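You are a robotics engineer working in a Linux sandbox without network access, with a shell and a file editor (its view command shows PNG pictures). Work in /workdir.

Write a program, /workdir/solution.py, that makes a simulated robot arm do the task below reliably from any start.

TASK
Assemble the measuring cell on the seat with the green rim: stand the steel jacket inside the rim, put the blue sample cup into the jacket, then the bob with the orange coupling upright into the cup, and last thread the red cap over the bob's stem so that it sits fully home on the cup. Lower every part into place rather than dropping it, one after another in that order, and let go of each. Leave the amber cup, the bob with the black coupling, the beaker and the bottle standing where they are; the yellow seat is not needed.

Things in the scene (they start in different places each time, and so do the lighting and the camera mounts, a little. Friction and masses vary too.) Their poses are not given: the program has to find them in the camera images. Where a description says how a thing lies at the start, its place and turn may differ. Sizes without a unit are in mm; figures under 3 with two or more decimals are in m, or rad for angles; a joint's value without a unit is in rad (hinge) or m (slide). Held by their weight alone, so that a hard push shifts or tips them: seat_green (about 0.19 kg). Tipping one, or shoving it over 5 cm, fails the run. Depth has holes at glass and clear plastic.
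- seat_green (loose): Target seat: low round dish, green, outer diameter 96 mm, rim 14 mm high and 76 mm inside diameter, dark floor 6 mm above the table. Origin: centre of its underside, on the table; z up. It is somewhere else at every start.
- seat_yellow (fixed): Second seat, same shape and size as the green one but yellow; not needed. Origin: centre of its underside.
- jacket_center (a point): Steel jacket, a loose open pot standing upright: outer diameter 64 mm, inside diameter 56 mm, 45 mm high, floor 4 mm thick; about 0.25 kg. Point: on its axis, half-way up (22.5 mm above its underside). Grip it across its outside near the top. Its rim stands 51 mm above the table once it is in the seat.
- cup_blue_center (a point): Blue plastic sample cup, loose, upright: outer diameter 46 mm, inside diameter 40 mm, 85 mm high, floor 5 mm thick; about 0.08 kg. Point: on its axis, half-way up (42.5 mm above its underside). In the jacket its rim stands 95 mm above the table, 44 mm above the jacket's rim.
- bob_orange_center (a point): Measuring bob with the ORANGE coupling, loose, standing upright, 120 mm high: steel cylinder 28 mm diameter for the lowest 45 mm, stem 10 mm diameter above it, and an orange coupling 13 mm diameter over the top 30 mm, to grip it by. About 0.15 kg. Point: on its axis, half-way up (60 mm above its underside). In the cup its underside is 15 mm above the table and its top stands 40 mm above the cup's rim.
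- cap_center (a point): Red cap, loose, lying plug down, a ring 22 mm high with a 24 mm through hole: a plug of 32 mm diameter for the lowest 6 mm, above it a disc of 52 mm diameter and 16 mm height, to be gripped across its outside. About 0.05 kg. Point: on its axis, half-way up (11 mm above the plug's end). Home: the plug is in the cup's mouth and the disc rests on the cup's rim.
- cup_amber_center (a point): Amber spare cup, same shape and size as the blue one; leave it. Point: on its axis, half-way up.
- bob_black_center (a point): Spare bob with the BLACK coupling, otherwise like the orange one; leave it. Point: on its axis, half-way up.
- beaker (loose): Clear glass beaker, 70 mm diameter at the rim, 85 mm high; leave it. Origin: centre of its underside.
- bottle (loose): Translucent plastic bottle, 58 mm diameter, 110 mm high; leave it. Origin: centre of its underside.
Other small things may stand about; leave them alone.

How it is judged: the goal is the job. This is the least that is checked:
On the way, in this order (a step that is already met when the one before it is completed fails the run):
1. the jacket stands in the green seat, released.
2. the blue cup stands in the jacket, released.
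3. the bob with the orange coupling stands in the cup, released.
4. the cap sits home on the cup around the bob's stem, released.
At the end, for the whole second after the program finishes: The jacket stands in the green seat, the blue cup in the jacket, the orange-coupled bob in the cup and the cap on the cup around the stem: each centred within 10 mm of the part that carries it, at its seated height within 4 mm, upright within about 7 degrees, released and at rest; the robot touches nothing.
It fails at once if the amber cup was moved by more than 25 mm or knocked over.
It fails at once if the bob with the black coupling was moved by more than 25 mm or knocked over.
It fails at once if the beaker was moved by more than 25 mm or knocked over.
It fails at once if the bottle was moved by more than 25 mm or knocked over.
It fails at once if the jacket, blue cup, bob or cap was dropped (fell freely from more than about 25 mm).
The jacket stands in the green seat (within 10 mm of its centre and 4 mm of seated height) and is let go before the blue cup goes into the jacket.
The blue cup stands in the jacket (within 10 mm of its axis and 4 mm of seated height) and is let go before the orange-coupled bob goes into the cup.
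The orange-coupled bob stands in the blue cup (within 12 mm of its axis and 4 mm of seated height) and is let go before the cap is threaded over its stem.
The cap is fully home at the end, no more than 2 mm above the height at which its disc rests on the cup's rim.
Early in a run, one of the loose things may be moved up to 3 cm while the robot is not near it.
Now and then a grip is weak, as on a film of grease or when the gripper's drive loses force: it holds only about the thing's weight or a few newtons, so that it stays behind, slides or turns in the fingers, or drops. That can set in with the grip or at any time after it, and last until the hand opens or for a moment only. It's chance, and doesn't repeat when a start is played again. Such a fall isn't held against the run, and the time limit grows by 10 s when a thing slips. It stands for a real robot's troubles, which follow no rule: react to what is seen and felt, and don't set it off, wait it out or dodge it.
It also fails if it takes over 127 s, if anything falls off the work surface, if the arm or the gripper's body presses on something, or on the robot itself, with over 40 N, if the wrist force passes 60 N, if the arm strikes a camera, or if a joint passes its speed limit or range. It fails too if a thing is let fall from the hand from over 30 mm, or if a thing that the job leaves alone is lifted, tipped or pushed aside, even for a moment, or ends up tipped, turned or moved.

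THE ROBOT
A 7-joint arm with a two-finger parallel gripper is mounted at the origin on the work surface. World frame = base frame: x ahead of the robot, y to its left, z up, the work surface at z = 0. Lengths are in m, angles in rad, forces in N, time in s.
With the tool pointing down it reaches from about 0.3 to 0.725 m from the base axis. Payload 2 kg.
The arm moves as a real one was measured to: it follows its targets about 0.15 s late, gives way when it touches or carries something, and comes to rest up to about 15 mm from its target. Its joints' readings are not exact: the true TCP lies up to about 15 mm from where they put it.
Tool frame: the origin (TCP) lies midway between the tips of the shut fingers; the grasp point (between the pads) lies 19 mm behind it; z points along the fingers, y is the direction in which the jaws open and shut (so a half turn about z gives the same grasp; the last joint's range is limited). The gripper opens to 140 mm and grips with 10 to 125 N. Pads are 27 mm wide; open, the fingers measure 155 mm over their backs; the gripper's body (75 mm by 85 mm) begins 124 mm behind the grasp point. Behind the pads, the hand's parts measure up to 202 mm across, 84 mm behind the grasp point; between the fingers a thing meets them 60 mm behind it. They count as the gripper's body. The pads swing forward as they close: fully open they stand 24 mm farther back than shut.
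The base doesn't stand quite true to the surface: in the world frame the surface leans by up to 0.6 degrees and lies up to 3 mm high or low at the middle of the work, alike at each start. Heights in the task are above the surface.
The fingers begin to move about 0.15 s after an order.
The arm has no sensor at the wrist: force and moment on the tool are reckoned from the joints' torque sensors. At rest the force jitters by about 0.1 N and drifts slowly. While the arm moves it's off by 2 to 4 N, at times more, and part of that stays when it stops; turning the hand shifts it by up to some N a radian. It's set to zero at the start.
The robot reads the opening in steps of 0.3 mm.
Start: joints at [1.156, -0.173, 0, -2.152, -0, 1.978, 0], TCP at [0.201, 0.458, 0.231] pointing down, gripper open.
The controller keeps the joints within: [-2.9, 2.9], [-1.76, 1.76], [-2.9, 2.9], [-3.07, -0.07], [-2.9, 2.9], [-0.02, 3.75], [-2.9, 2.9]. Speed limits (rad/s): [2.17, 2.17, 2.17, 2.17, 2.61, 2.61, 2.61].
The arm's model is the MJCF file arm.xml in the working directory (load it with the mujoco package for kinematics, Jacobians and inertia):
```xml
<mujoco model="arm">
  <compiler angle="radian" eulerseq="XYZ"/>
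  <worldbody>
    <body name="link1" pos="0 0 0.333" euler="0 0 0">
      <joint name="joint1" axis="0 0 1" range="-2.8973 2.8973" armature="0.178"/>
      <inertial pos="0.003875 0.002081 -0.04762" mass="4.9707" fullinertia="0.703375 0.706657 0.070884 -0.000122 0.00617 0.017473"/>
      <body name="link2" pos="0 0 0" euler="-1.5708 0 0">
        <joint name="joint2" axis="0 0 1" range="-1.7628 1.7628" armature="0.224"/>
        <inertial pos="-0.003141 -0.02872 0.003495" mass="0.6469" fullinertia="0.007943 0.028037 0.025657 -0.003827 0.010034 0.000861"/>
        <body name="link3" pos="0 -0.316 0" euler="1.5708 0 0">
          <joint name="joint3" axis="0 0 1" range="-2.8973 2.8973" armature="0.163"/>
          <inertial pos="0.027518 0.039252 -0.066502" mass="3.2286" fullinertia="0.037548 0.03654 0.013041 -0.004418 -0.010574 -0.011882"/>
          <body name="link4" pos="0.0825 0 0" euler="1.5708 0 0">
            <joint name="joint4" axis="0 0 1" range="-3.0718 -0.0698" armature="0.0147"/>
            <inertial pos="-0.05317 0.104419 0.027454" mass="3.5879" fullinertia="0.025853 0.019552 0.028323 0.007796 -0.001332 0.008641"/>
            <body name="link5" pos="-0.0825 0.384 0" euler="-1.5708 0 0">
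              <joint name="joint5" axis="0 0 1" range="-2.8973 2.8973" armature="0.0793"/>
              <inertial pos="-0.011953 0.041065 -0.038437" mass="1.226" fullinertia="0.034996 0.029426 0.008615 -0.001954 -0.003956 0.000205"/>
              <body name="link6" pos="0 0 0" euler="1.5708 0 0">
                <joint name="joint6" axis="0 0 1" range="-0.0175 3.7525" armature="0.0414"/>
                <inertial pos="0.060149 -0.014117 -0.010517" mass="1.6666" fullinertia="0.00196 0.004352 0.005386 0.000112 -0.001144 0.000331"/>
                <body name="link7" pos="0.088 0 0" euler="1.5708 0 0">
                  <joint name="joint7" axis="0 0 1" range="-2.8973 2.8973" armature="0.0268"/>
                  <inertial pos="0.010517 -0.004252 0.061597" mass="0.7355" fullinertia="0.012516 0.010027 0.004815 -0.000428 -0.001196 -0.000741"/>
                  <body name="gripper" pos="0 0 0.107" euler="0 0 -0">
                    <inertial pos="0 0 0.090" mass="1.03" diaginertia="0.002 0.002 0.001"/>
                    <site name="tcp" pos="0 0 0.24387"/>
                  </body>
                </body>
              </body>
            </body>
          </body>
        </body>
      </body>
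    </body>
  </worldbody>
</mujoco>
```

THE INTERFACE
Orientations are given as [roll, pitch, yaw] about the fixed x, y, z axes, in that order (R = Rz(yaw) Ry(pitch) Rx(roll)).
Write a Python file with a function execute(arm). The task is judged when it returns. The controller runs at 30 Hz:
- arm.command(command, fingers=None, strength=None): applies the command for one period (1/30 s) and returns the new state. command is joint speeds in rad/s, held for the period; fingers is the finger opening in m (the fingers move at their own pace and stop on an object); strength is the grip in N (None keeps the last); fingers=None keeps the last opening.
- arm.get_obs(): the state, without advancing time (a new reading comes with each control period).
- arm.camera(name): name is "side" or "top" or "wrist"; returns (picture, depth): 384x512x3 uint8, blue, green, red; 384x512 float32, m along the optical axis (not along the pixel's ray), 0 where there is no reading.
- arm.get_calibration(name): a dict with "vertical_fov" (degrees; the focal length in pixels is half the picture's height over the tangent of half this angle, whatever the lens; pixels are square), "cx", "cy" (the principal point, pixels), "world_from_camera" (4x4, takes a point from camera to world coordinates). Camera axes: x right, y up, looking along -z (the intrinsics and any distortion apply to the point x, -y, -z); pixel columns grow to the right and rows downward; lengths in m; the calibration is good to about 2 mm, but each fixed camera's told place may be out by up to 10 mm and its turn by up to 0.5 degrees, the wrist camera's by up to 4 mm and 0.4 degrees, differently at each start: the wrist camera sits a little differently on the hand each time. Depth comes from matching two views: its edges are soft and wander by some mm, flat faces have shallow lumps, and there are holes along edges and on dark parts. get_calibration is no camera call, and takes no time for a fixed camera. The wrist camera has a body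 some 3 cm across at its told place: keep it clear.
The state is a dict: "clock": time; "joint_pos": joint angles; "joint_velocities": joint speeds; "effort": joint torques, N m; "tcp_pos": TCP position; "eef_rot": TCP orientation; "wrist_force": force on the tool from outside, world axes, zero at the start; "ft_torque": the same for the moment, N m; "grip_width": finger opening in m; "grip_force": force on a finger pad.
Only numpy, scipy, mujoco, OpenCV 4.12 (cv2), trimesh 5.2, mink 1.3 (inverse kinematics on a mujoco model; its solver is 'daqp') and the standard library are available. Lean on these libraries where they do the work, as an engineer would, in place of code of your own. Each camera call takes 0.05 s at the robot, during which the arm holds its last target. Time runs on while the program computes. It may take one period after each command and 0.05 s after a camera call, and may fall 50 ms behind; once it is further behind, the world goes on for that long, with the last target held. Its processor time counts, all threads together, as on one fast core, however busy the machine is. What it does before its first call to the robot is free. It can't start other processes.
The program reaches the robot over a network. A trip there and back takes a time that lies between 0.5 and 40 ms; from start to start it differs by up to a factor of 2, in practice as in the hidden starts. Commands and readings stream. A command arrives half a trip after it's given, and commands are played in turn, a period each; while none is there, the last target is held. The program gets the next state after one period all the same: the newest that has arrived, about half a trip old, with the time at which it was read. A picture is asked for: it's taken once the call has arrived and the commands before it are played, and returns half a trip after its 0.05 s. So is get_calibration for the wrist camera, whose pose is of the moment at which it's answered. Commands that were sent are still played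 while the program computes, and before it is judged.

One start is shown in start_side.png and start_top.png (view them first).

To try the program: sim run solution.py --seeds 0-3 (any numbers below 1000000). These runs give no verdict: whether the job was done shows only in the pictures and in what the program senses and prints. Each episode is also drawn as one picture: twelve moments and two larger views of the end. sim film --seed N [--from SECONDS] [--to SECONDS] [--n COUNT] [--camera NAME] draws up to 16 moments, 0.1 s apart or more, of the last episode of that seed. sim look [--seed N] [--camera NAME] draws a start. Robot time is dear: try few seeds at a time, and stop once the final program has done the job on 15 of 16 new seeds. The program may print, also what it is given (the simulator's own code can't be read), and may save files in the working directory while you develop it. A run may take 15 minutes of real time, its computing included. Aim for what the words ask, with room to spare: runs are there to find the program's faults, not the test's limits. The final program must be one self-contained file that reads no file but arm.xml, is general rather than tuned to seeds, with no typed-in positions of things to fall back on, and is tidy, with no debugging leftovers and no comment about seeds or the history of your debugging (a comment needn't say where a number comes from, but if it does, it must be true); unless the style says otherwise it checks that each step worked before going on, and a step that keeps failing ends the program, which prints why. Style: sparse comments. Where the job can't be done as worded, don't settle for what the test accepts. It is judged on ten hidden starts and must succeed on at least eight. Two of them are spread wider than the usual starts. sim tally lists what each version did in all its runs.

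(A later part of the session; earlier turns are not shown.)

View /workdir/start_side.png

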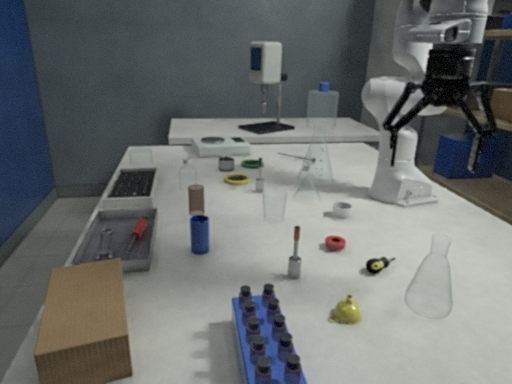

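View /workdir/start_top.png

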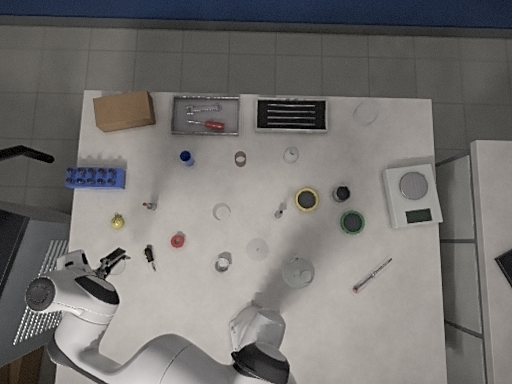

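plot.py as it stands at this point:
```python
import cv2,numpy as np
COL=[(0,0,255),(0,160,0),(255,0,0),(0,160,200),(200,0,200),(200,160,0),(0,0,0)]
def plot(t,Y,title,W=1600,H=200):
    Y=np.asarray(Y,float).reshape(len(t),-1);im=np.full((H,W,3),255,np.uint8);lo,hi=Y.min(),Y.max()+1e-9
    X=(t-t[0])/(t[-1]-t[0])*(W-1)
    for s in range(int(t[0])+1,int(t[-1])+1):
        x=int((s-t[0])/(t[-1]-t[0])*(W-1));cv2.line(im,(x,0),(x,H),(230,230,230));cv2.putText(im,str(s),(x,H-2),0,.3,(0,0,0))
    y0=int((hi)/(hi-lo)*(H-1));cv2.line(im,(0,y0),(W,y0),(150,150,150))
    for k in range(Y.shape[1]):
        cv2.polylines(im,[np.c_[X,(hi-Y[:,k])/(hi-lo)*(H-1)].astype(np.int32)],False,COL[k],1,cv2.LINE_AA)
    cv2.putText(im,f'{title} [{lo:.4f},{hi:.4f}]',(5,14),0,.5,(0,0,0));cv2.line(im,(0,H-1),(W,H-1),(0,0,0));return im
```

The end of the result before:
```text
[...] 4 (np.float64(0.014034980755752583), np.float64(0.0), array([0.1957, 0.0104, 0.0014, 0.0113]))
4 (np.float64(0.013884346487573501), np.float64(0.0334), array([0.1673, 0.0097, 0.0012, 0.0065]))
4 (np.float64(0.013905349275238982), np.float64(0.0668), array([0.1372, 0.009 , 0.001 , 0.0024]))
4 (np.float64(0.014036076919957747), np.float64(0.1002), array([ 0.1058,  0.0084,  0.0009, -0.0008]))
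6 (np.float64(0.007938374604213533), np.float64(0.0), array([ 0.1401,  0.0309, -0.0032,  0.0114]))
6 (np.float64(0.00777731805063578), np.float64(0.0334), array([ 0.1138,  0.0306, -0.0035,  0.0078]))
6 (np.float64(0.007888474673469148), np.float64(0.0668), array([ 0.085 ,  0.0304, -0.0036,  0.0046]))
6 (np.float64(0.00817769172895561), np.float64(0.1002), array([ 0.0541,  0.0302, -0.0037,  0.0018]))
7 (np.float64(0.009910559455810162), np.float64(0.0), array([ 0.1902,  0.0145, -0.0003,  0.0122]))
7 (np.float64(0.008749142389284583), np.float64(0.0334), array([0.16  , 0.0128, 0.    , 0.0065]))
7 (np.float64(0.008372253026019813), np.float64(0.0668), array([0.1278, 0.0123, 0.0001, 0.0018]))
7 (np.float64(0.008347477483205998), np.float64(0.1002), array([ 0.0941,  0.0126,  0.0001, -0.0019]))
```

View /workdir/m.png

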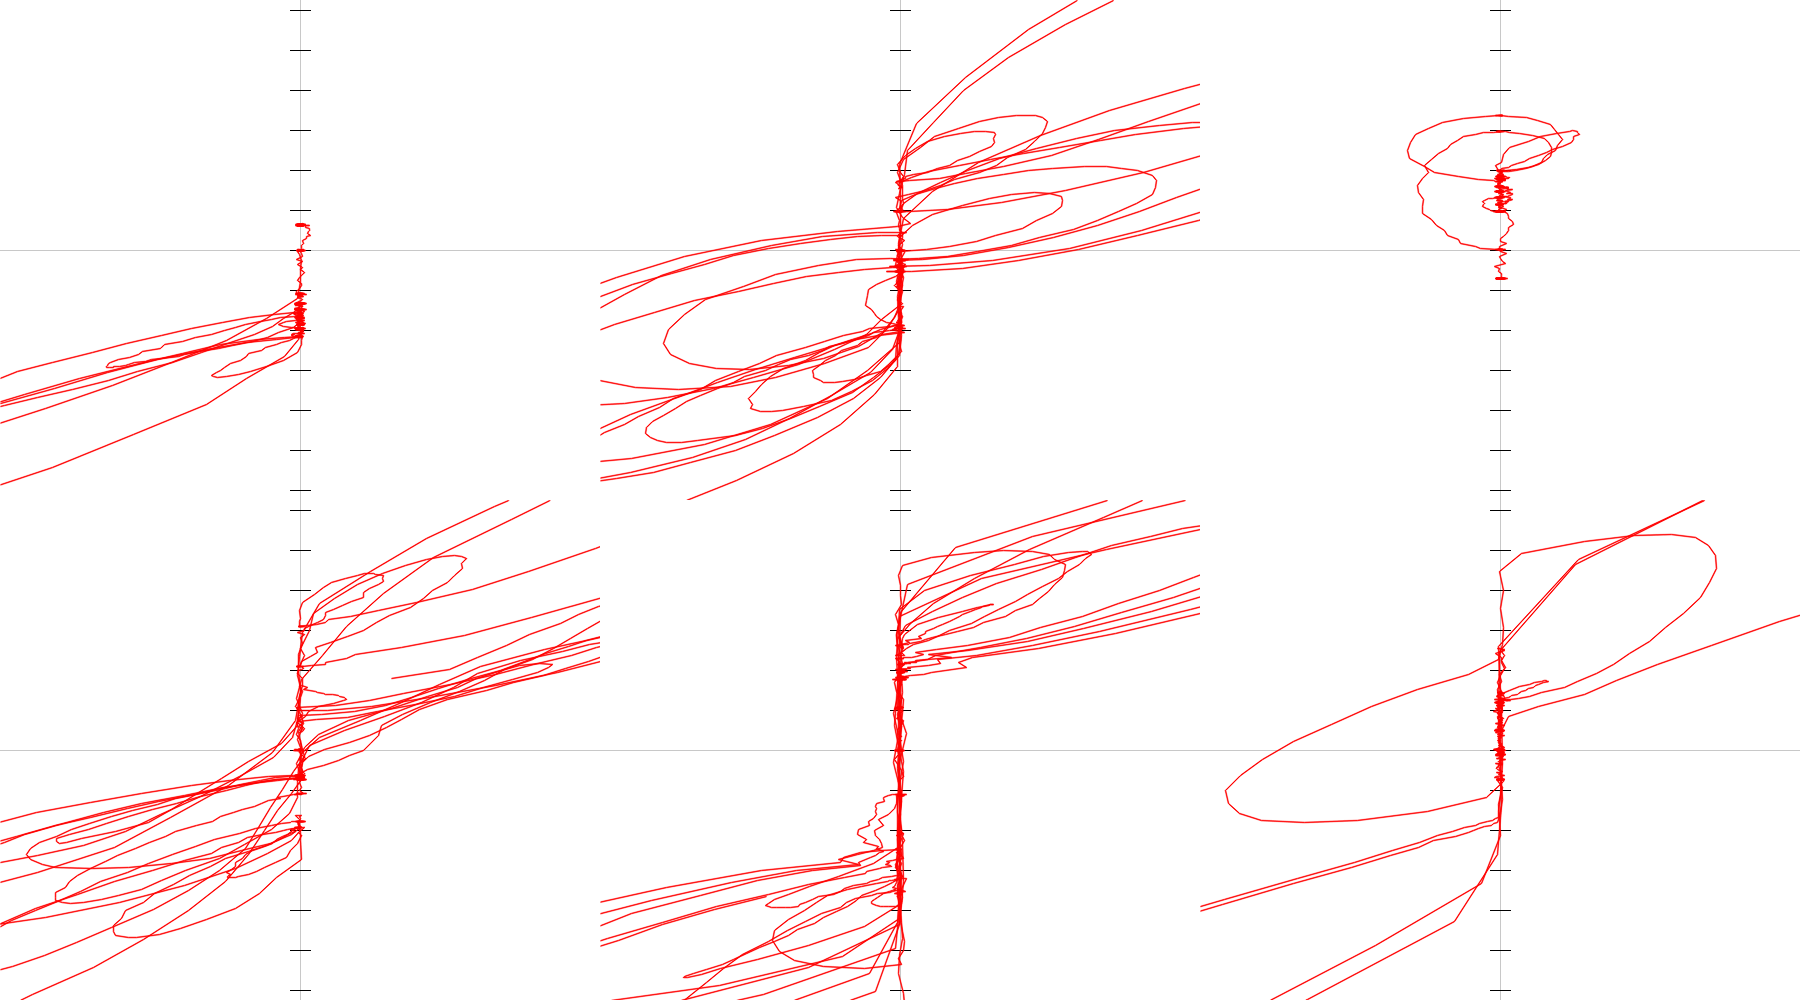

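```bash
cd /workdir; cat > v4.py <<'E'
import pickle,mujoco,sys;from plot import *
from scipy.optimize import least_squares
np.set_printoptions(precision=3,suppress=True,linewidth=170)
log,shots=pickle.load(open(sys.argv[1],'rb'))[:2]
g=lambda k:np.array([l[k] for l in log]);t=g('clock');qt=g('qt');q=g('joint_pos');v=g('joint_velocities');eff=g('effort')
m=mujoco.MjModel.from_xml_path('arm.xml');d=mujoco.MjData(m);a=np.gradient(v,t,axis=0)
N=len(t);G=np.zeros((N,7));Ma=G.copy();Js={0:[],1:[]}
for i in range(N):
    d.qpos[:]=q[i];d.qvel[:]=v[i];mujoco.mj_forward(m,d);G[i]=d.qfrc_bias;M=np.zeros((7,7));mujoco.mj_fullM(m,M,d.qM) if hasattr(d,'qM') and mujoco.__version__<'3.7' and mujoco.__version__[2:4] not in('10','11','12','13') else None
    r=np.zeros(7);mujoco.mj_mulM(m,d,r,a[i]);Ma[i]=r
    for k in (0,1):
        J=np.zeros((6,7));mujoco.mj_jac(m,d,J[:3],J[3:],d.site_xpos[0] if k else d.xpos[-1],m.nbody-1);Js[k].append(J)
r=[plot(t,np.c_[eff[:,j]-G[:,j],Ma[:,j]],f'{j}',H=150) for j in range(7)];cv2.imwrite('m.png',np.vstack(r))
for k in (0,1):
  J=np.array(Js[k]);Jp=np.einsum('nai,naj->nij',J[:,:3],J[:,:3]);Jr=np.einsum('nai,naj->nij',J[:,3:],J[:,3:])
  for dl in (0,.02,.04,.06):
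    e=np.c_[[np.interp(t-dl,t,qt[:,j]) for j in range(7)]].T-q
    mv=lambda A,x:np.einsum('nij,nj->ni',A,x)
    mask=abs(v)>.02
    Kq=np.array([40,30,50,25,35,25,10.])
    def res(x):
        tau=Kq*e+x[0]*mv(Jp,e)+x[1]*mv(Jr,e)-x[2]*mv(Jp,v)-x[3]*mv(Jr,v)-x[4:11]*v-x[11:18]*np.sign(v)-x[18]*Ma
        return tau[mask]
    s=least_squares(res,np.zeros(19));print(k,dl,np.std(s.fun).round(3),s.x)
E
python v4.py data/p1.pkl
```

```text
0 0 0.285 [ 117.639   -3.6      5.063   -0.823    8.335    5.607   -3.658    6.05  -365.964    3.077    2.053    0.791    0.807    0.906    0.567  -98.193    0.685    0.074
    0.458]
0 0.02 0.253 [ 135.116   -0.972    4.356   -0.307    7.583    5.336   -2.741    5.622 -129.353    2.708    1.868    0.804    0.811    0.907    0.532   14.517    0.731    0.111
    0.419]
0 0.04 0.226 [142.693   2.075   2.059   0.166   6.815   5.093  -2.226   5.139 115.569   2.311   1.691   0.815   0.798   0.911   0.49  -45.727   0.791   0.151   0.361]
0 0.06 0.21 [129.32    4.182  -1.807   0.396   6.007   4.763  -2.597   4.586 126.823   1.867   1.508   0.811   0.753   0.93    0.45   -3.027   0.84    0.177   0.283]
1 0 0.3 [ 22.508  -3.875  -5.913  -1.003   8.308   4.947 -11.357   6.334  89.478   3.078   2.19    0.712   0.643   1.035   0.434 -29.358   0.729   0.055   0.281]
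1 0.02 0.268 [ 26.911  -1.542  -6.413  -0.503   7.559   4.558 -10.354   5.927 -82.219   2.717   1.974   0.724   0.636   1.031   0.391 -38.628   0.777   0.091   0.248]
1 0.04 0.24 [28.285  1.209 -7.395 -0.03   6.788  4.185 -9.654  5.493 83.168  2.326  1.76   0.74   0.627  1.028  0.348 14.815  0.831  0.13   0.213]
1 0.06 0.221 [ 26.042   3.286  -8.442   0.244   5.973   3.773  -9.661   5.015 -29.017   1.892   1.544   0.749   0.617   1.036   0.318   2.661   0.869   0.159   0.176]
```

```bash
cd /workdir; cp m.png m3.png; cat > probe2.py <<'E'
import numpy as np, pickle
def execute(arm):
    rng=np.random.default_rng(1);o=arm.get_obs();q0=o['joint_pos'].copy();qt=q0.copy();log=[]
    def go(q,T,rest=0):
        nonlocal qt
        a=qt.copy();n=int(T*30)
        for i in range(1,n+1+rest):
            s=min(i/n,1);s=s*s*(3-2*s);v=(a+(q-a)*s-qt)*30;qt=qt+v/30
            log.append(dict(arm.command(v),qt=qt.copy()))
    for c in ([.3,0,0,-1.75,0,1.75,0],[-.3,.45,0,-1.3,0,1.75,.5]):
        c=np.array(c,float);go(c,1.6)
        for k in range(9):go(c+rng.uniform(-1,1,7)*np.array([.1,.07,.1,.1,.15,.15,.2]),rng.uniform(.5,1.1),rng.integers(0,8))
        for k in range(8):go(qt+rng.uniform(-1,1,7)*.05,rng.uniform(.2,.5),6)
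    pickle.dump((log,[]),open('data/p2.pkl','wb'))
E
sim run probe2.py --seeds 1; python v4.py data/p2.pkl
```

View /workdir/m.png

```text
seed 1: ran (28.9 s)
  peaks (forces smoothed over 0.04 s; joint_speed as a share of its limit): {'wrist_N': 3.92, 'joint_speed': 0.37}
seed 1 drawn, picture: /workdir/pics/film_3_1.png
1 run
0 0 0.326 [16.039  1.101 -8.767  0.478  9.383  7.489  9.335  6.744  5.57   4.538  1.72   0.492  0.488  0.488  0.158  0.698  0.553  0.152  0.164]
0 0.02 0.297 [49.628  2.489 -5.658  0.682  8.609  6.846  8.493  6.321  4.983  4.024  1.535  0.521  0.558  0.509  0.191  0.724  0.586  0.177  0.206]
0 0.04 0.27 [107.545   4.575  -1.49    0.93    7.76    6.146   7.623   5.933   4.372   3.482   1.347   0.563   0.673   0.537   0.236   0.761   0.631   0.213   0.268]
0 0.06 0.25 [166.389   6.759   1.03    1.082   6.804   5.557   6.798   5.506   3.758   2.956   1.187   0.603   0.776   0.56    0.277   0.796   0.674   0.248   0.301]
1 0 0.361 [-15.092   0.643  -8.747   0.137   8.643   6.627   9.813   7.036   6.247   5.491   2.079   0.415   0.404   0.388   0.077   0.715   0.521   0.119   0.1  ]
1 0.02 0.338 [-11.762   1.173  -8.111   0.208   7.879   6.181   9.105   6.548   5.698   5.024   1.904   0.423   0.401   0.393   0.091   0.729   0.544   0.129   0.095]
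1 0.04 0.319 [-9.251  1.524 -7.616  0.228  7.101  5.744  8.372  6.054  5.134  4.555  1.733  0.431  0.396  0.398  0.104  0.736  0.561  0.136  0.086]
1 0.06 0.305 [-8.943  1.583 -7.334  0.191  6.313  5.304  7.572  5.551  4.537  4.069  1.565  0.44   0.386  0.404  0.116  0.734  0.569  0.136  0.071]
```

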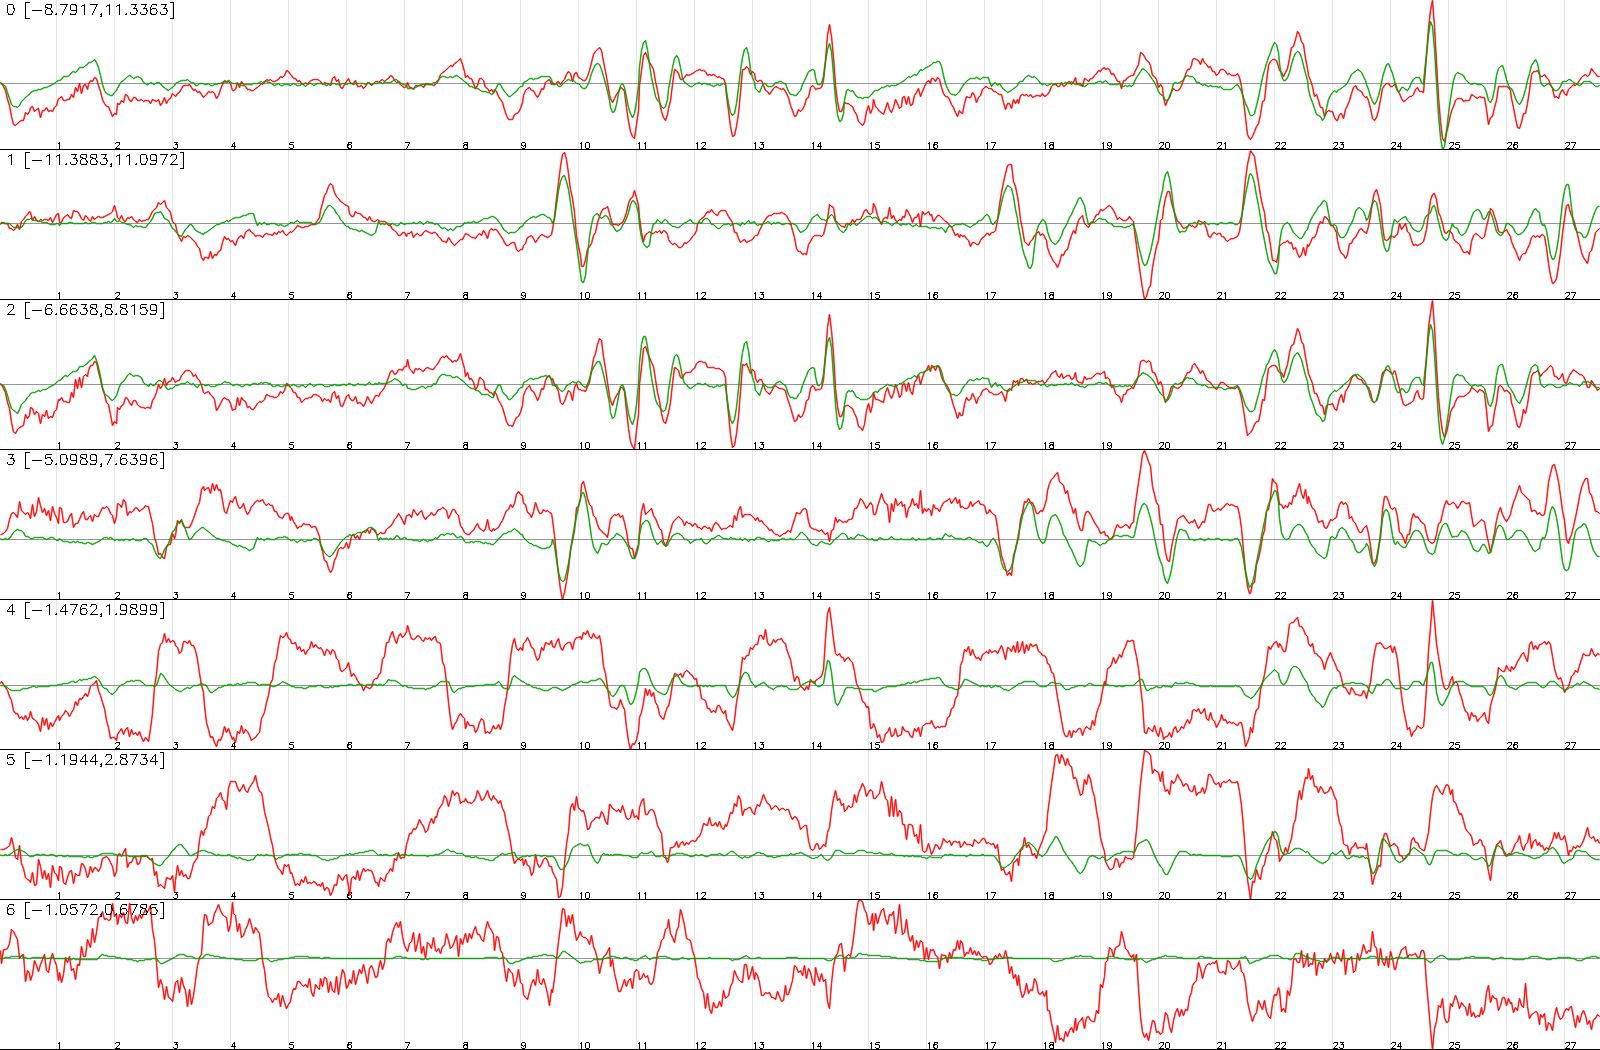

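```bash
cd /workdir; cat > v5.py <<'E'
exec(open('v4.py').read().split('r=[plot')[0])
mv=lambda A,x:np.einsum('nij,nj->ni',A,x)
from scipy.ndimage import gaussian_filter1d as gf
for k in (0,):
  J=np.array(Js[k]);Jp=np.einsum('nai,naj->nij',J[:,:3],J[:,:3]);Jr=np.einsum('nai,naj->nij',J[:,3:],J[:,3:])
  for dl in (0.02,.04,.06,.08,.1,.12):
    e=np.c_[[np.interp(t-dl,t,qt[:,j]) for j in range(7)]].T-q
    def res(x):
        tau=x[18:25]*e+x[0]*mv(Jp,e)+x[1]*mv(Jr,e)-x[2]*mv(Jp,v)-x[3]*mv(Jr,v)-x[4:11]*v+x[11:18]-(eff-G)
        return gf(tau,1,axis=0).ravel()
    s=least_squares(res,np.zeros(25));print(k,dl,np.std(s.fun.reshape(-1,7),0).round(2),s.x[:4],'D',s.x[4:11],'K',s.x[18:])
for j in range(7):
    mk=abs(v[:,j])>.02
    if mk.sum()>20:print(j,np.linalg.lstsq(np.c_[np.sign(v[:,j]),v[:,j],np.ones(N)][mk],(eff-G-Ma)[mk,j],rcond=None)[0])
E
python v5.py data/p2.pkl;python v5.py data/p1.pkl
```

```text
0 0.02 [1.03 0.8  0.94 0.63 0.27 0.36 0.21] [455.568   2.428  23.326   0.704] D [8.033 6.044 5.225 2.09  4.505 2.599 1.95 ] K [35.875 45.027 53.147  7.563 39.252 29.228 15.087]
0 0.04 [0.91 0.68 0.84 0.58 0.21 0.33 0.2 ] [576.422   6.132  26.631   1.068] D [7.343 5.99  5.398 3.135 4.436 2.611 1.934] K [36.759 40.571 55.035 11.502 40.094 29.343 14.672]
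0 0.06 [0.81 0.6  0.75 0.55 0.15 0.32 0.19] [724.822  10.519  27.959   1.321] D [6.351 6.071 5.159 4.054 3.933 2.394 1.716] K [36.809 34.397 55.183 15.699 38.92  28.421 12.796]
0 0.08 [0.79 0.64 0.73 0.58 0.14 0.33 0.18] [876.551  14.513  24.44    1.305] D [5.196 6.602 4.472 4.619 3.164 1.985 1.342] K [36.522 29.1   53.369 19.359 36.478 26.783  9.599]
0 0.1 [0.93 0.83 0.84 0.7  0.19 0.36 0.19] [991.805  16.498  14.518   0.913] D [4.015 7.696 3.387 4.604 2.372 1.464 0.932] K [36.357 28.103 49.718 21.448 34.311 25.141  5.939]
0 0.12 [1.13 1.07 0.99 0.84 0.24 0.39 0.21] [1006.829   15.737   -2.267    0.336] D [3.059 8.436 2.023 3.919 1.567 0.783 0.639] K [36.591 32.518 46.378 21.312 33.638 24.226  3.812]
0 [ 1.533  1.623 -0.415]
1 [ 2.017  2.964 -0.814]
2 [ 0.868  4.944 -0.467]
3 [0.996 1.432 1.612]
4 [ 1.029 -0.128 -0.049]
5 [0.808 1.357 0.813]
6 [ 0.349  0.11  -0.132]
0 0.02 [1.27 0.69 1.28 1.5  0.37 1.01 0.17] [532.575   8.6    30.627   1.496] D [ 9.969  4.979  6.119  3.894 46.238  5.492  0.404] K [   53.442    23.967    45.15     10.38  -2744.444    35.518     3.482]
0 0.04 [1.29 0.65 1.29 1.5  0.37 0.98 0.16] [653.656   7.614  33.319   1.17 ] D [ 8.773  5.235  3.363  3.824 43.928  5.618  1.1  ] K [   54.113    23.746    44.247     8.866 -2825.509    39.614     8.159]
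0 0.06 [1.31 0.61 1.3  1.5  0.38 0.96 0.17] [779.563   5.342  32.135   0.695] D [ 7.39   5.764 -0.322  3.51  41.203  5.561  1.517] K [   53.867    25.177    42.924     5.468 -2939.199    44.168    12.187]
0 0.08 [1.33 0.6  1.3  1.51 0.39 0.94 0.2 ] [887.289   1.808  25.268   0.151] D [ 5.968  6.495 -4.357  3.021 38.424  5.255  1.273] K [   53.199    29.207    41.38      0.409 -3069.956    48.923    12.147]
0 0.1 [1.34 0.62 1.3  1.54 0.41 0.93 0.23] [967.714  -2.186  13.173  -0.298] D [ 4.56   7.215 -8.613  2.507 36.012  4.669  0.725] K [   52.058    35.334    39.989    -5.525 -3193.465    53.279     9.152]
0 0.12 [1.35 0.67 1.3  1.56 0.43 0.93 0.25] [990.623  -4.882  -4.06   -0.475] D [  3.325   7.388 -10.537   2.209  34.811   3.722   0.406] K [   51.269    41.066    39.161    -9.49  -3255.295    55.684     7.54 ]
0 [-0.222  1.878  0.222]
1 [ 2.051 -0.045 -0.799]
2 [  2.49  -19.253   0.431]
3 [ 1.36  -0.738 -0.719]
5 [ 1.048 -1.395 -1.252]
6 [ 0.312  0.082 -0.113]
```

```bash
cd /workdir; cat > v6.py <<'E'
exec(open('v4.py').read().split('r=[plot')[0])
mv=lambda A,x:np.einsum('nij,nj->ni',A,x)
J=np.array(Js[0]);Jp=np.einsum('nai,naj->nij',J[:,:3],J[:,:3]);Jr=np.einsum('nai,naj->nij',J[:,3:],J[:,3:])
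K=np.diag([40,30,50,25,35,25,10.])+750*Jp+15*Jr;D=np.diag([4,6,5,5,3,2,1.])+37*Jp+2*Jr
for dl in (.05,.06,.07,.08,.09):
    e=np.c_[[np.interp(t-dl,t,qt[:,j]) for j in range(7)]].T-q
    tau=mv(K,e)-mv(D,v)-Ma;print(dl)
    for j in range(7):
        mk=abs(v[:,j])>.02
        if mk.sum()>20:
            A=np.c_[np.sign(v[:,j]),v[:,j],np.ones(N)][mk];c=np.linalg.lstsq(A,tau[mk,j],rcond=None)[0];print('  ',j,c,np.std(A@c-tau[mk,j]).round(2))
    if dl==.07:cv2.imwrite('m.png',np.vstack([plot(t,np.c_[tau[:,j],np.clip(v[:,j]*30,-1,1)],f'{j}',H=170) for j in range(7)]))
E
python v6.py data/p2.pkl;python v6.py data/p1.pkl | grep -A6 '^0.07'
```

View /workdir/m.png

```text
0.05
   0 [ 1.041  5.713 -0.24 ] 0.59
   1 [ 1.779  2.967 -1.019] 0.66
   2 [ 0.774  4.625 -0.255] 0.76
   3 [0.917 2.459 0.527] 0.49
   4 [0.964 0.991 0.077] 0.1
   5 [0.885 0.842 0.047] 0.14
   6 [ 0.353  0.617 -0.033] 0.07
0.06
   0 [ 0.979  3.148 -0.257] 0.3
   1 [ 1.697  1.117 -0.928] 0.3
   2 [ 0.791  2.033 -0.113] 0.33
   3 [0.79  1.187 0.59 ] 0.23
   4 [0.943 0.585 0.084] 0.04
   5 [0.87  0.413 0.035] 0.08
   6 [ 0.366  0.338 -0.043] 0.03
0.07
   0 [ 0.914  0.554 -0.275] 0.28
   1 [ 1.62  -0.864 -0.832] 0.25
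   2 [ 0.815 -0.724  0.028] 0.24
   3 [ 0.663 -0.115  0.656] 0.16
   4 [0.922 0.169 0.09 ] 0.06
   5 [ 0.855 -0.036  0.023] 0.1
   6 [ 0.379  0.055 -0.054] 0.02
0.08
   0 [ 0.844 -2.096 -0.297] 0.54
   1 [ 1.554 -3.108 -0.729] 0.6
   2 [ 0.854 -3.812  0.171] 0.65
   3 [ 0.536 -1.477  0.726] 0.4
   4 [ 0.897 -0.264  0.096] 0.12
   5 [ 0.841 -0.53   0.01 ] 0.18
   6 [ 0.392 -0.235 -0.064] 0.05
0.09
   0 [ 0.774 -4.747 -0.318] 0.86
   1 [ 1.488 -5.352 -0.625] 0.98
   2 [ 0.892 -6.9    0.313] 1.1
   3 [ 0.409 -2.84   0.797] 0.66
   4 [ 0.872 -0.697  0.102] 0.2
   5 [ 0.826 -1.023 -0.003] 0.26
   6 [ 0.404 -0.524 -0.074] 0.09
0.07
   0 [ 0.592  0.783 -0.592] 0.35
   1 [ 1.372  0.555 -0.655] 0.23
   2 [0.381 0.849 0.439] 0.28
   3 [0.677 0.212 0.374] 0.14
   5 [ 0.84   0.236 -0.034] 0.03
   6 [ 0.384  0.065 -0.058] 0.02
```

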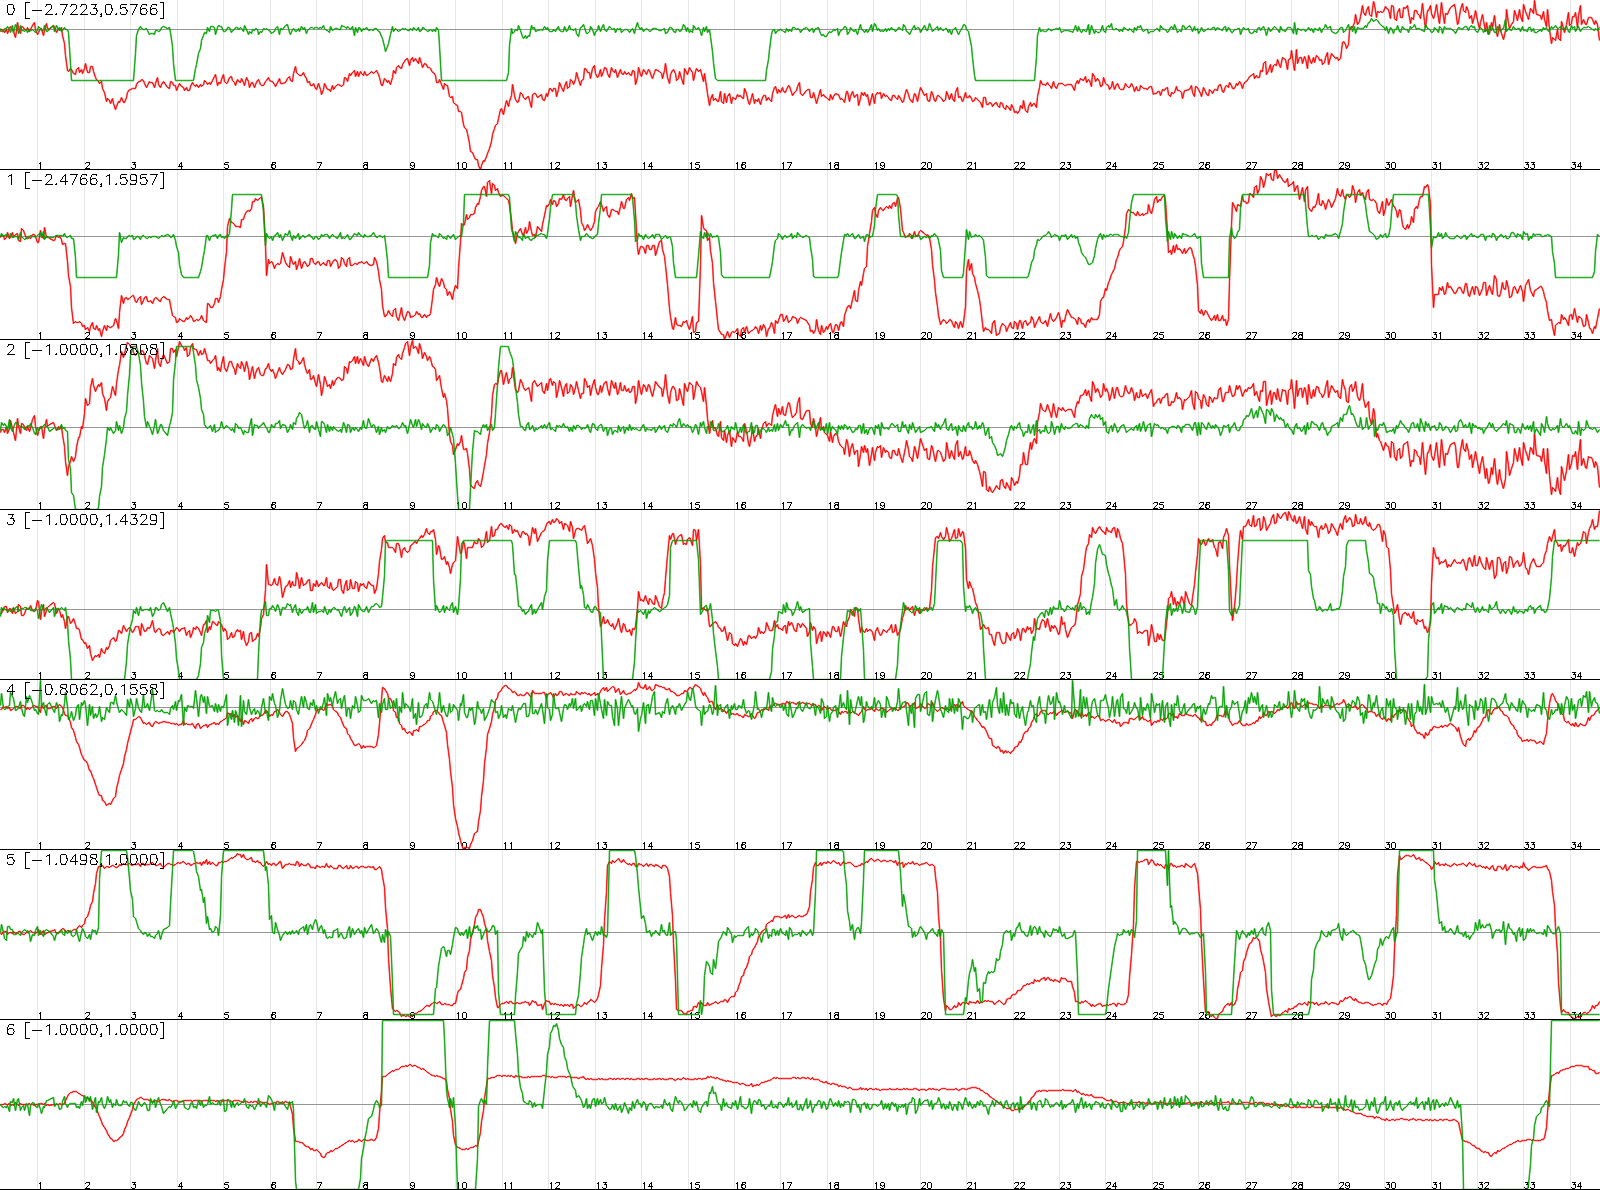

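```bash
cd /workdir; mkdir -p src; cat > src/a_motion.py <<'E'
"""Assembles the measuring cell: jacket, blue cup, orange bob and cap on the green seat."""
from collections import deque
from dataclasses import dataclass

import cv2
import mink
import mujoco
import numpy as np
from scipy import ndimage
from scipy.spatial.transform import Rotation

DT = 1 / 30
UP = np.array([0.0, 0.0, 1.0])

# The arm's impedance and joint friction, fitted to recorded free motion.
JOINT_K = np.diag([40.0, 30, 50, 25, 35, 25, 10])
JOINT_D = np.diag([4.0, 6, 5, 5, 3, 2, 1])
FLANGE_K = np.diag([750.0] * 3 + [15.0] * 3)
FLANGE_D = np.diag([37.0] * 3 + [2.0] * 3)
FRICTION = np.array([0.9, 1.5, 0.8, 0.68, 0.92, 0.85, 0.38])
TORQUE_BIAS = np.array([-0.27, -0.8, 0.0, 0.55, 0.09, 0.0, -0.05])
MAX_COMMAND = np.array([2.0] * 4 + [2.4] * 3)


class Failure(Exception):
    """A step went wrong and may be tried again."""


class Abort(Exception):
    """The job cannot go on."""


def unit(v):
    return v / np.linalg.norm(v)


def wrap(a):
    return (a + np.pi) % (2 * np.pi) - np.pi


def bearing(p):
    return np.arctan2(p[1], p[0])


def turn_between(a, b):
    axis = np.cross(a, b)
    sine = np.linalg.norm(axis)
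    return Rotation.from_rotvec(axis * np.arctan2(sine, a @ b) / max(sine, 1e-12)).as_matrix()


def hand_down(yaw, normal=UP):
    c, s = np.cos(yaw), np.sin(yaw)
    return turn_between(UP, normal) @ np.array([[c, s, 0], [s, -c, 0], [0, 0, -1.0]])


def yaw_of(rot):
    return np.arctan2(rot[0, 1], -rot[1, 1])


def ease(s):
    s = np.clip(s, 0, 1)
    return s ** 3 * (10 - 15 * s + 6 * s * s)


class Motion:
    """Follows tool poses, making up for the arm's lag, friction and load."""

    def __init__(self, arm):
        self.model = mujoco.MjModel.from_xml_path("arm.xml")
        self.data = mujoco.MjData(self.model)
        self.config = mink.Configuration(self.model)
        self.reach = mink.FrameTask("tcp", "site", 1.0, 0.5, lm_damping=1e-3)
        self.elbow = mink.PostureTask(self.model, np.array([0, 0, 0.03, 0, 0, 0, 0]))
        self.elbow.set_target(np.zeros(7))
        self.limits = [mink.ConfigurationLimit(self.model, min_distance_from_limits=0.08)]
        self.arm = arm
        self.obs = arm.get_obs()
        self.target = self.obs["joint_pos"].copy()
        self.config.update(self.target)
        self.refs = deque([self.target.copy()] * 4, maxlen=4)
        self.pos, self.rot = self.tool()
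        self.integral = np.zeros(7)
        self.weight = 0.0
        self.compliant = False
        self.lag = np.zeros(3)
        self.fingers = self.strength = None

    def tool(self):
        return self.obs["tcp_pos"].copy(), Rotation.from_euler("xyz", self.obs["eef_rot"]).as_matrix()

    def solve(self, config, pos, rot, rounds):
        self.reach.set_target(mink.SE3.from_rotation_and_translation(mink.SO3.from_matrix(rot), pos))
        for _ in range(rounds):
            step = mink.solve_ik(config, [self.reach, self.elbow], 1.0, "daqp", 1e-5, limits=self.limits)
            config.integrate_inplace(step, 1.0)
        return config.q.copy()

    def step(self, pos=None, rot=None):
        if pos is not None:
            self.pos, self.rot = pos, self.rot if rot is None else rot
            self.refs.append(self.solve(self.config, self.pos, self.rot, 2))
        else:
            self.refs.append(self.refs[-1])
        model, data, q = self.model, self.data, self.refs
        speed = (q[-1] - q[-3]) / (2 * DT)
        accel = np.clip((q[-1] - 2 * q[-2] + q[-3]) / DT ** 2, -6, 6)
        error = q[0] - self.obs["joint_pos"]

        data.qpos[:], data.qvel[:] = self.obs["joint_pos"], 0
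        mujoco.mj_forward(model, data)
        flange, tip, inertial = np.zeros((6, 7)), np.zeros((3, 7)), np.zeros(7)
        mujoco.mj_jacBody(model, data, flange[:3], flange[3:], model.nbody - 1)
        mujoco.mj_jacSite(model, data, tip, None, 0)
        mujoco.mj_mulM(model, data, inertial, accel)
        stiffness = JOINT_K + flange.T @ FLANGE_K @ flange
        damping = JOINT_D + flange.T @ FLANGE_D @ flange
        self.lag = tip @ error

        # When compliant, height error is left uncorrected, so that contact stops the hand gently.
        if self.compliant:
            sink = np.linalg.solve(stiffness, tip[2])
            error = error - np.linalg.pinv(np.vstack([tip, flange[3:]]))[:, 2] * self.lag[2]
        if np.abs(speed).max() < 0.6:
            self.integral += DT * (KI * stiffness @ error - LEAK * self.integral)
            self.integral = np.clip(self.integral, -1.5 * FRICTION, 1.5 * FRICTION)
        torque = (damping @ speed + inertial + TORQUE_BIAS + self.integral + self.weight * tip[2]
                  + KF * FRICTION * np.tanh(speed / V0 + error / E0))
        goal = q[-2] + np.linalg.solve(stiffness, torque)
        command = (goal - self.target) / DT
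        command /= max(1.0, np.max(np.abs(command) / MAX_COMMAND))
        self.target += command * DT
        self.obs = self.arm.command(command, fingers=self.fingers, strength=self.strength)

    def wait(self, seconds):
        for _ in range(round(seconds / DT)):
            self.step()

    def line(self, pos, rot=None, speed=0.2, least=0.3):
        start, turn_from = self.pos, self.rot
        turn = Rotation.from_matrix((self.rot if rot is None else rot) @ turn_from.T).as_rotvec()
        length = np.linalg.norm(pos - start)
        n = int(max(least, 1.875 * length / speed, 1.7 * np.sqrt(length), 1.2 * np.linalg.norm(turn)) / DT) + 1
        for s in ease(np.arange(1, n + 1) / n):
            self.step(start + s * (pos - start), Rotation.from_rotvec(s * turn).as_matrix() @ turn_from)
E
cat > surro.py <<'E'
import mujoco,numpy as np
from scipy.spatial.transform import Rotation as Rt
class Arm:
    def __init__(s,fs=1.,delay=.05,seed=0,floor=-1,load=0):
        s.m=m=mujoco.MjModel.from_xml_path('arm.xml');s.d=mujoco.MjData(m);m.opt.timestep=1/600;m.opt.gravity[:]=0
        s.rng=np.random.default_rng(seed)
        m.dof_frictionloss[:]=np.array([0.9,1.5,0.8,0.68,0.92,0.85,0.38])*fs*s.rng.uniform(.85,1.15,7);m.dof_solimp[:,:2]=.9999;m.dof_solref[:,0]=.004;m.dof_damping[:]=.2
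        s.b=np.array([-0.27,-0.8,0,0.55,0.09,0,-0.05])+s.rng.normal(0,1,7)*[.15,.3,.15,.2,.05,.05,.02]
        s.d.qpos[:]=[1.156,-0.173,0,-2.152,0,1.978,0];mujoco.mj_forward(m,s.d);s.T=[-1,0];s.Q=[s.d.qpos.copy()]*2;s.delay=delay;s.floor=floor;s.F=0;s.load=load
    def get_obs(s):
        d=s.d;return dict(clock=d.time,joint_pos=d.qpos+s.rng.normal(0,2e-5,7),joint_velocities=d.qvel.copy(),tcp_pos=d.site_xpos[0].copy(),eef_rot=Rt.from_matrix(d.site_xmat[0].reshape(3,3)).as_euler('xyz'),F=s.F)
    def command(s,v,**k):
        m,d=s.m,s.d;s.T.append(d.time+1/30);s.Q.append(s.Q[-1]+v/30);Q=np.array(s.Q[-8:]);T=s.T[-8:]
        for i in range(20):
            qt=np.array([np.interp(d.time-s.delay,T,Q[:,j]) for j in range(7)])
            J=np.zeros((6,7));mujoco.mj_jacBody(m,d,J[:3],J[3:],m.nbody-1);Jt=np.zeros((3,7));mujoco.mj_jacSite(m,d,Jt,None,0)
            K=np.diag([40,30,50,25,35,25,10.])+J.T@np.diag([750]*3+[15]*3)@J;D=np.diag([4,6,5,5,3,2,1.])+J.T@np.diag([37]*3+[2]*3)@J
            pen=s.floor-d.site_xpos[0][2];s.F=max(0,2e4*pen-100*Jt[2]@d.qvel) if pen>0 else 0
            d.qfrc_applied[:]=K@(qt-d.qpos)-D@d.qvel-s.b+Jt[2]*(s.F-s.load);mujoco.mj_step(m,d)
        return s.get_obs()
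E
cat > tune.py <<'E'
import sys,itertools;from surro import Arm;from plot import *
src=open('src/a_motion.py').read()
def run(P,draw=False,**k):
    g=dict(P,__name__='__main__');exec(src,g);a=Arm(**k);M=g['Motion'](a);L=[];st=M.step
    def step(*x):st(*x);L.append((a.d.time,*M.lag*1e3,*(M.refs[0]-a.d.qpos),ph[0]))
    M.step=step;ph=[0];hd=g['hand_down']
    for p,y in (([.45,.25,.2],.3),([.68,-.1,.2],1.),([.4,-.35,.2],-1.5)):
        p=np.array(p);ph[0]=0;M.line(p,hd(y),.7);M.wait(.3);ph[0]=1;M.wait(.1)
        ph[0]=0;M.line(p+[.01,.008,-.08]);M.wait(.3);ph[0]=1;M.wait(.1)
        ph[0]=0;M.line(p+[.008,.01,-.08]);M.wait(.2);ph[0]=2;M.line(p+[.008,.01,-.16],speed=.1);M.wait(.4);ph[0]=0;M.line(p)
    L=np.array(L)
    if draw:cv2.imwrite('m.png',np.vstack([plot(L[:,0],np.clip(L[:,1:4],-5,5),'lag',H=400),plot(L[:,0],np.clip(L[:,4:11],-.02,.02),'q',H=400)]))
    return [np.linalg.norm(L[L[:,-1]==1,1:4],axis=1).max(),np.linalg.norm(L[L[:,-1]==2,1:3],axis=1).max(),np.abs(L[L[:,-1]==2,4:10]).max()*1e3]
def ev(P):return P,np.array([run(P,fs=fs,delay=dl,seed=i) for i,(fs,dl) in enumerate(((1,.066),(.8,.09),(1.25,.05)))])
if __name__=='__main__':
    from multiprocessing import Pool
    np.set_printoptions(precision=1,suppress=True)
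    Ps=[dict(KI=ki,LEAK=lk,KF=kf,V0=v0,E0=e0) for ki in (1.5,3) for lk in (.5,) for kf in (.7,.95) for v0 in (.008,.025) for e0 in (.0015,.003,.006)]
    for P,r in Pool(4).map(ev,Ps):print(P,r.T.ravel())
E
OMP_NUM_THREADS=1 python tune.py
```

```text
{'KI': 1.5, 'LEAK': 0.5, 'KF': 0.7, 'V0': 0.008, 'E0': 0.0015} [3.1 4.3 3.1 1.9 1.7 2.8 6.9 7.5 9.3]
{'KI': 1.5, 'LEAK': 0.5, 'KF': 0.7, 'V0': 0.008, 'E0': 0.003} [3.2 4.3 3.2 2.1 1.9 2.8 7.  8.3 9.4]
{'KI': 1.5, 'LEAK': 0.5, 'KF': 0.7, 'V0': 0.008, 'E0': 0.006} [ 3.4  4.4  3.9  2.3  2.2  2.9  7.3  9.8 10.3]
{'KI': 1.5, 'LEAK': 0.5, 'KF': 0.7, 'V0': 0.025, 'E0': 0.0015} [3.1 4.3 2.9 2.  1.7 2.9 7.1 8.  8.7]
{'KI': 1.5, 'LEAK': 0.5, 'KF': 0.7, 'V0': 0.025, 'E0': 0.003} [3.2 4.4 3.2 2.1 2.  2.8 6.8 8.6 9.3]
{'KI': 1.5, 'LEAK': 0.5, 'KF': 0.7, 'V0': 0.025, 'E0': 0.006} [ 3.4  4.4  3.9  2.4  2.5  2.8  7.2  9.9 10.4]
{'KI': 1.5, 'LEAK': 0.5, 'KF': 0.95, 'V0': 0.008, 'E0': 0.0015} [2.6 3.7 2.6 1.5 1.2 1.8 5.5 8.6 6. ]
{'KI': 1.5, 'LEAK': 0.5, 'KF': 0.95, 'V0': 0.008, 'E0': 0.003} [2.7 3.8 3.1 1.8 1.2 2.  5.8 8.7 6.5]
{'KI': 1.5, 'LEAK': 0.5, 'KF': 0.95, 'V0': 0.008, 'E0': 0.006} [3.1 4.1 3.4 2.2 1.  2.2 7.2 8.7 6.9]
{'KI': 1.5, 'LEAK': 0.5, 'KF': 0.95, 'V0': 0.025, 'E0': 0.0015} [2.6 3.7 2.6 1.8 0.8 1.8 5.3 6.9 5.7]
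{'KI': 1.5, 'LEAK': 0.5, 'KF': 0.95, 'V0': 0.025, 'E0': 0.003} [2.7 3.9 3.1 2.1 1.  2.  5.7 7.1 7. ]
{'KI': 1.5, 'LEAK': 0.5, 'KF': 0.95, 'V0': 0.025, 'E0': 0.006} [3.  4.2 3.5 2.2 1.8 2.4 6.4 7.  8. ]
{'KI': 3, 'LEAK': 0.5, 'KF': 0.7, 'V0': 0.008, 'E0': 0.0015} [ 4.   4.1  2.7  4.   1.6  5.  13.7  8.  12.8]
{'KI': 3, 'LEAK': 0.5, 'KF': 0.7, 'V0': 0.008, 'E0': 0.003} [ 4.   4.2  2.9  4.1  2.   5.5 14.1  8.  14.5]
{'KI': 3, 'LEAK': 0.5, 'KF': 0.7, 'V0': 0.008, 'E0': 0.006} [ 4.   4.2  3.4  4.2  2.9  5.9 14.2 10.2 15.6]
{'KI': 3, 'LEAK': 0.5, 'KF': 0.7, 'V0': 0.025, 'E0': 0.0015} [ 3.8  4.1  2.8  4.3  1.8  4.4 13.1  8.  10.7]
{'KI': 3, 'LEAK': 0.5, 'KF': 0.7, 'V0': 0.025, 'E0': 0.003} [ 3.9  4.1  2.9  4.5  2.1  5.3 13.5  8.  13.3]
{'KI': 3, 'LEAK': 0.5, 'KF': 0.7, 'V0': 0.025, 'E0': 0.006} [ 4.1  4.2  3.4  4.6  3.2  6.1 13.8 10.2 15.9]
{'KI': 3, 'LEAK': 0.5, 'KF': 0.95, 'V0': 0.008, 'E0': 0.0015} [ 3.2  4.1  2.2  1.7  1.4  3.9  7.7 10.5  9.3]
{'KI': 3, 'LEAK': 0.5, 'KF': 0.95, 'V0': 0.008, 'E0': 0.003} [ 3.6  3.5  2.6  1.7  1.2  4.3  7.7 10.3 10.2]
{'KI': 3, 'LEAK': 0.5, 'KF': 0.95, 'V0': 0.008, 'E0': 0.006} [ 3.8  3.6  3.2  2.2  1.5  4.6  9.2 10.4 10.8]
{'KI': 3, 'LEAK': 0.5, 'KF': 0.95, 'V0': 0.025, 'E0': 0.0015} [ 3.1  4.1  2.2  2.2  1.3  3.5  7.3 10.1  7.9]
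{'KI': 3, 'LEAK': 0.5, 'KF': 0.95, 'V0': 0.025, 'E0': 0.003} [ 3.4  3.5  2.7  2.6  1.2  4.1  7.6 10.2  9.3]
{'KI': 3, 'LEAK': 0.5, 'KF': 0.95, 'V0': 0.025, 'E0': 0.006} [ 3.7  3.4  3.4  3.5  1.9  5.1 10.2 10.5 12.4]
```

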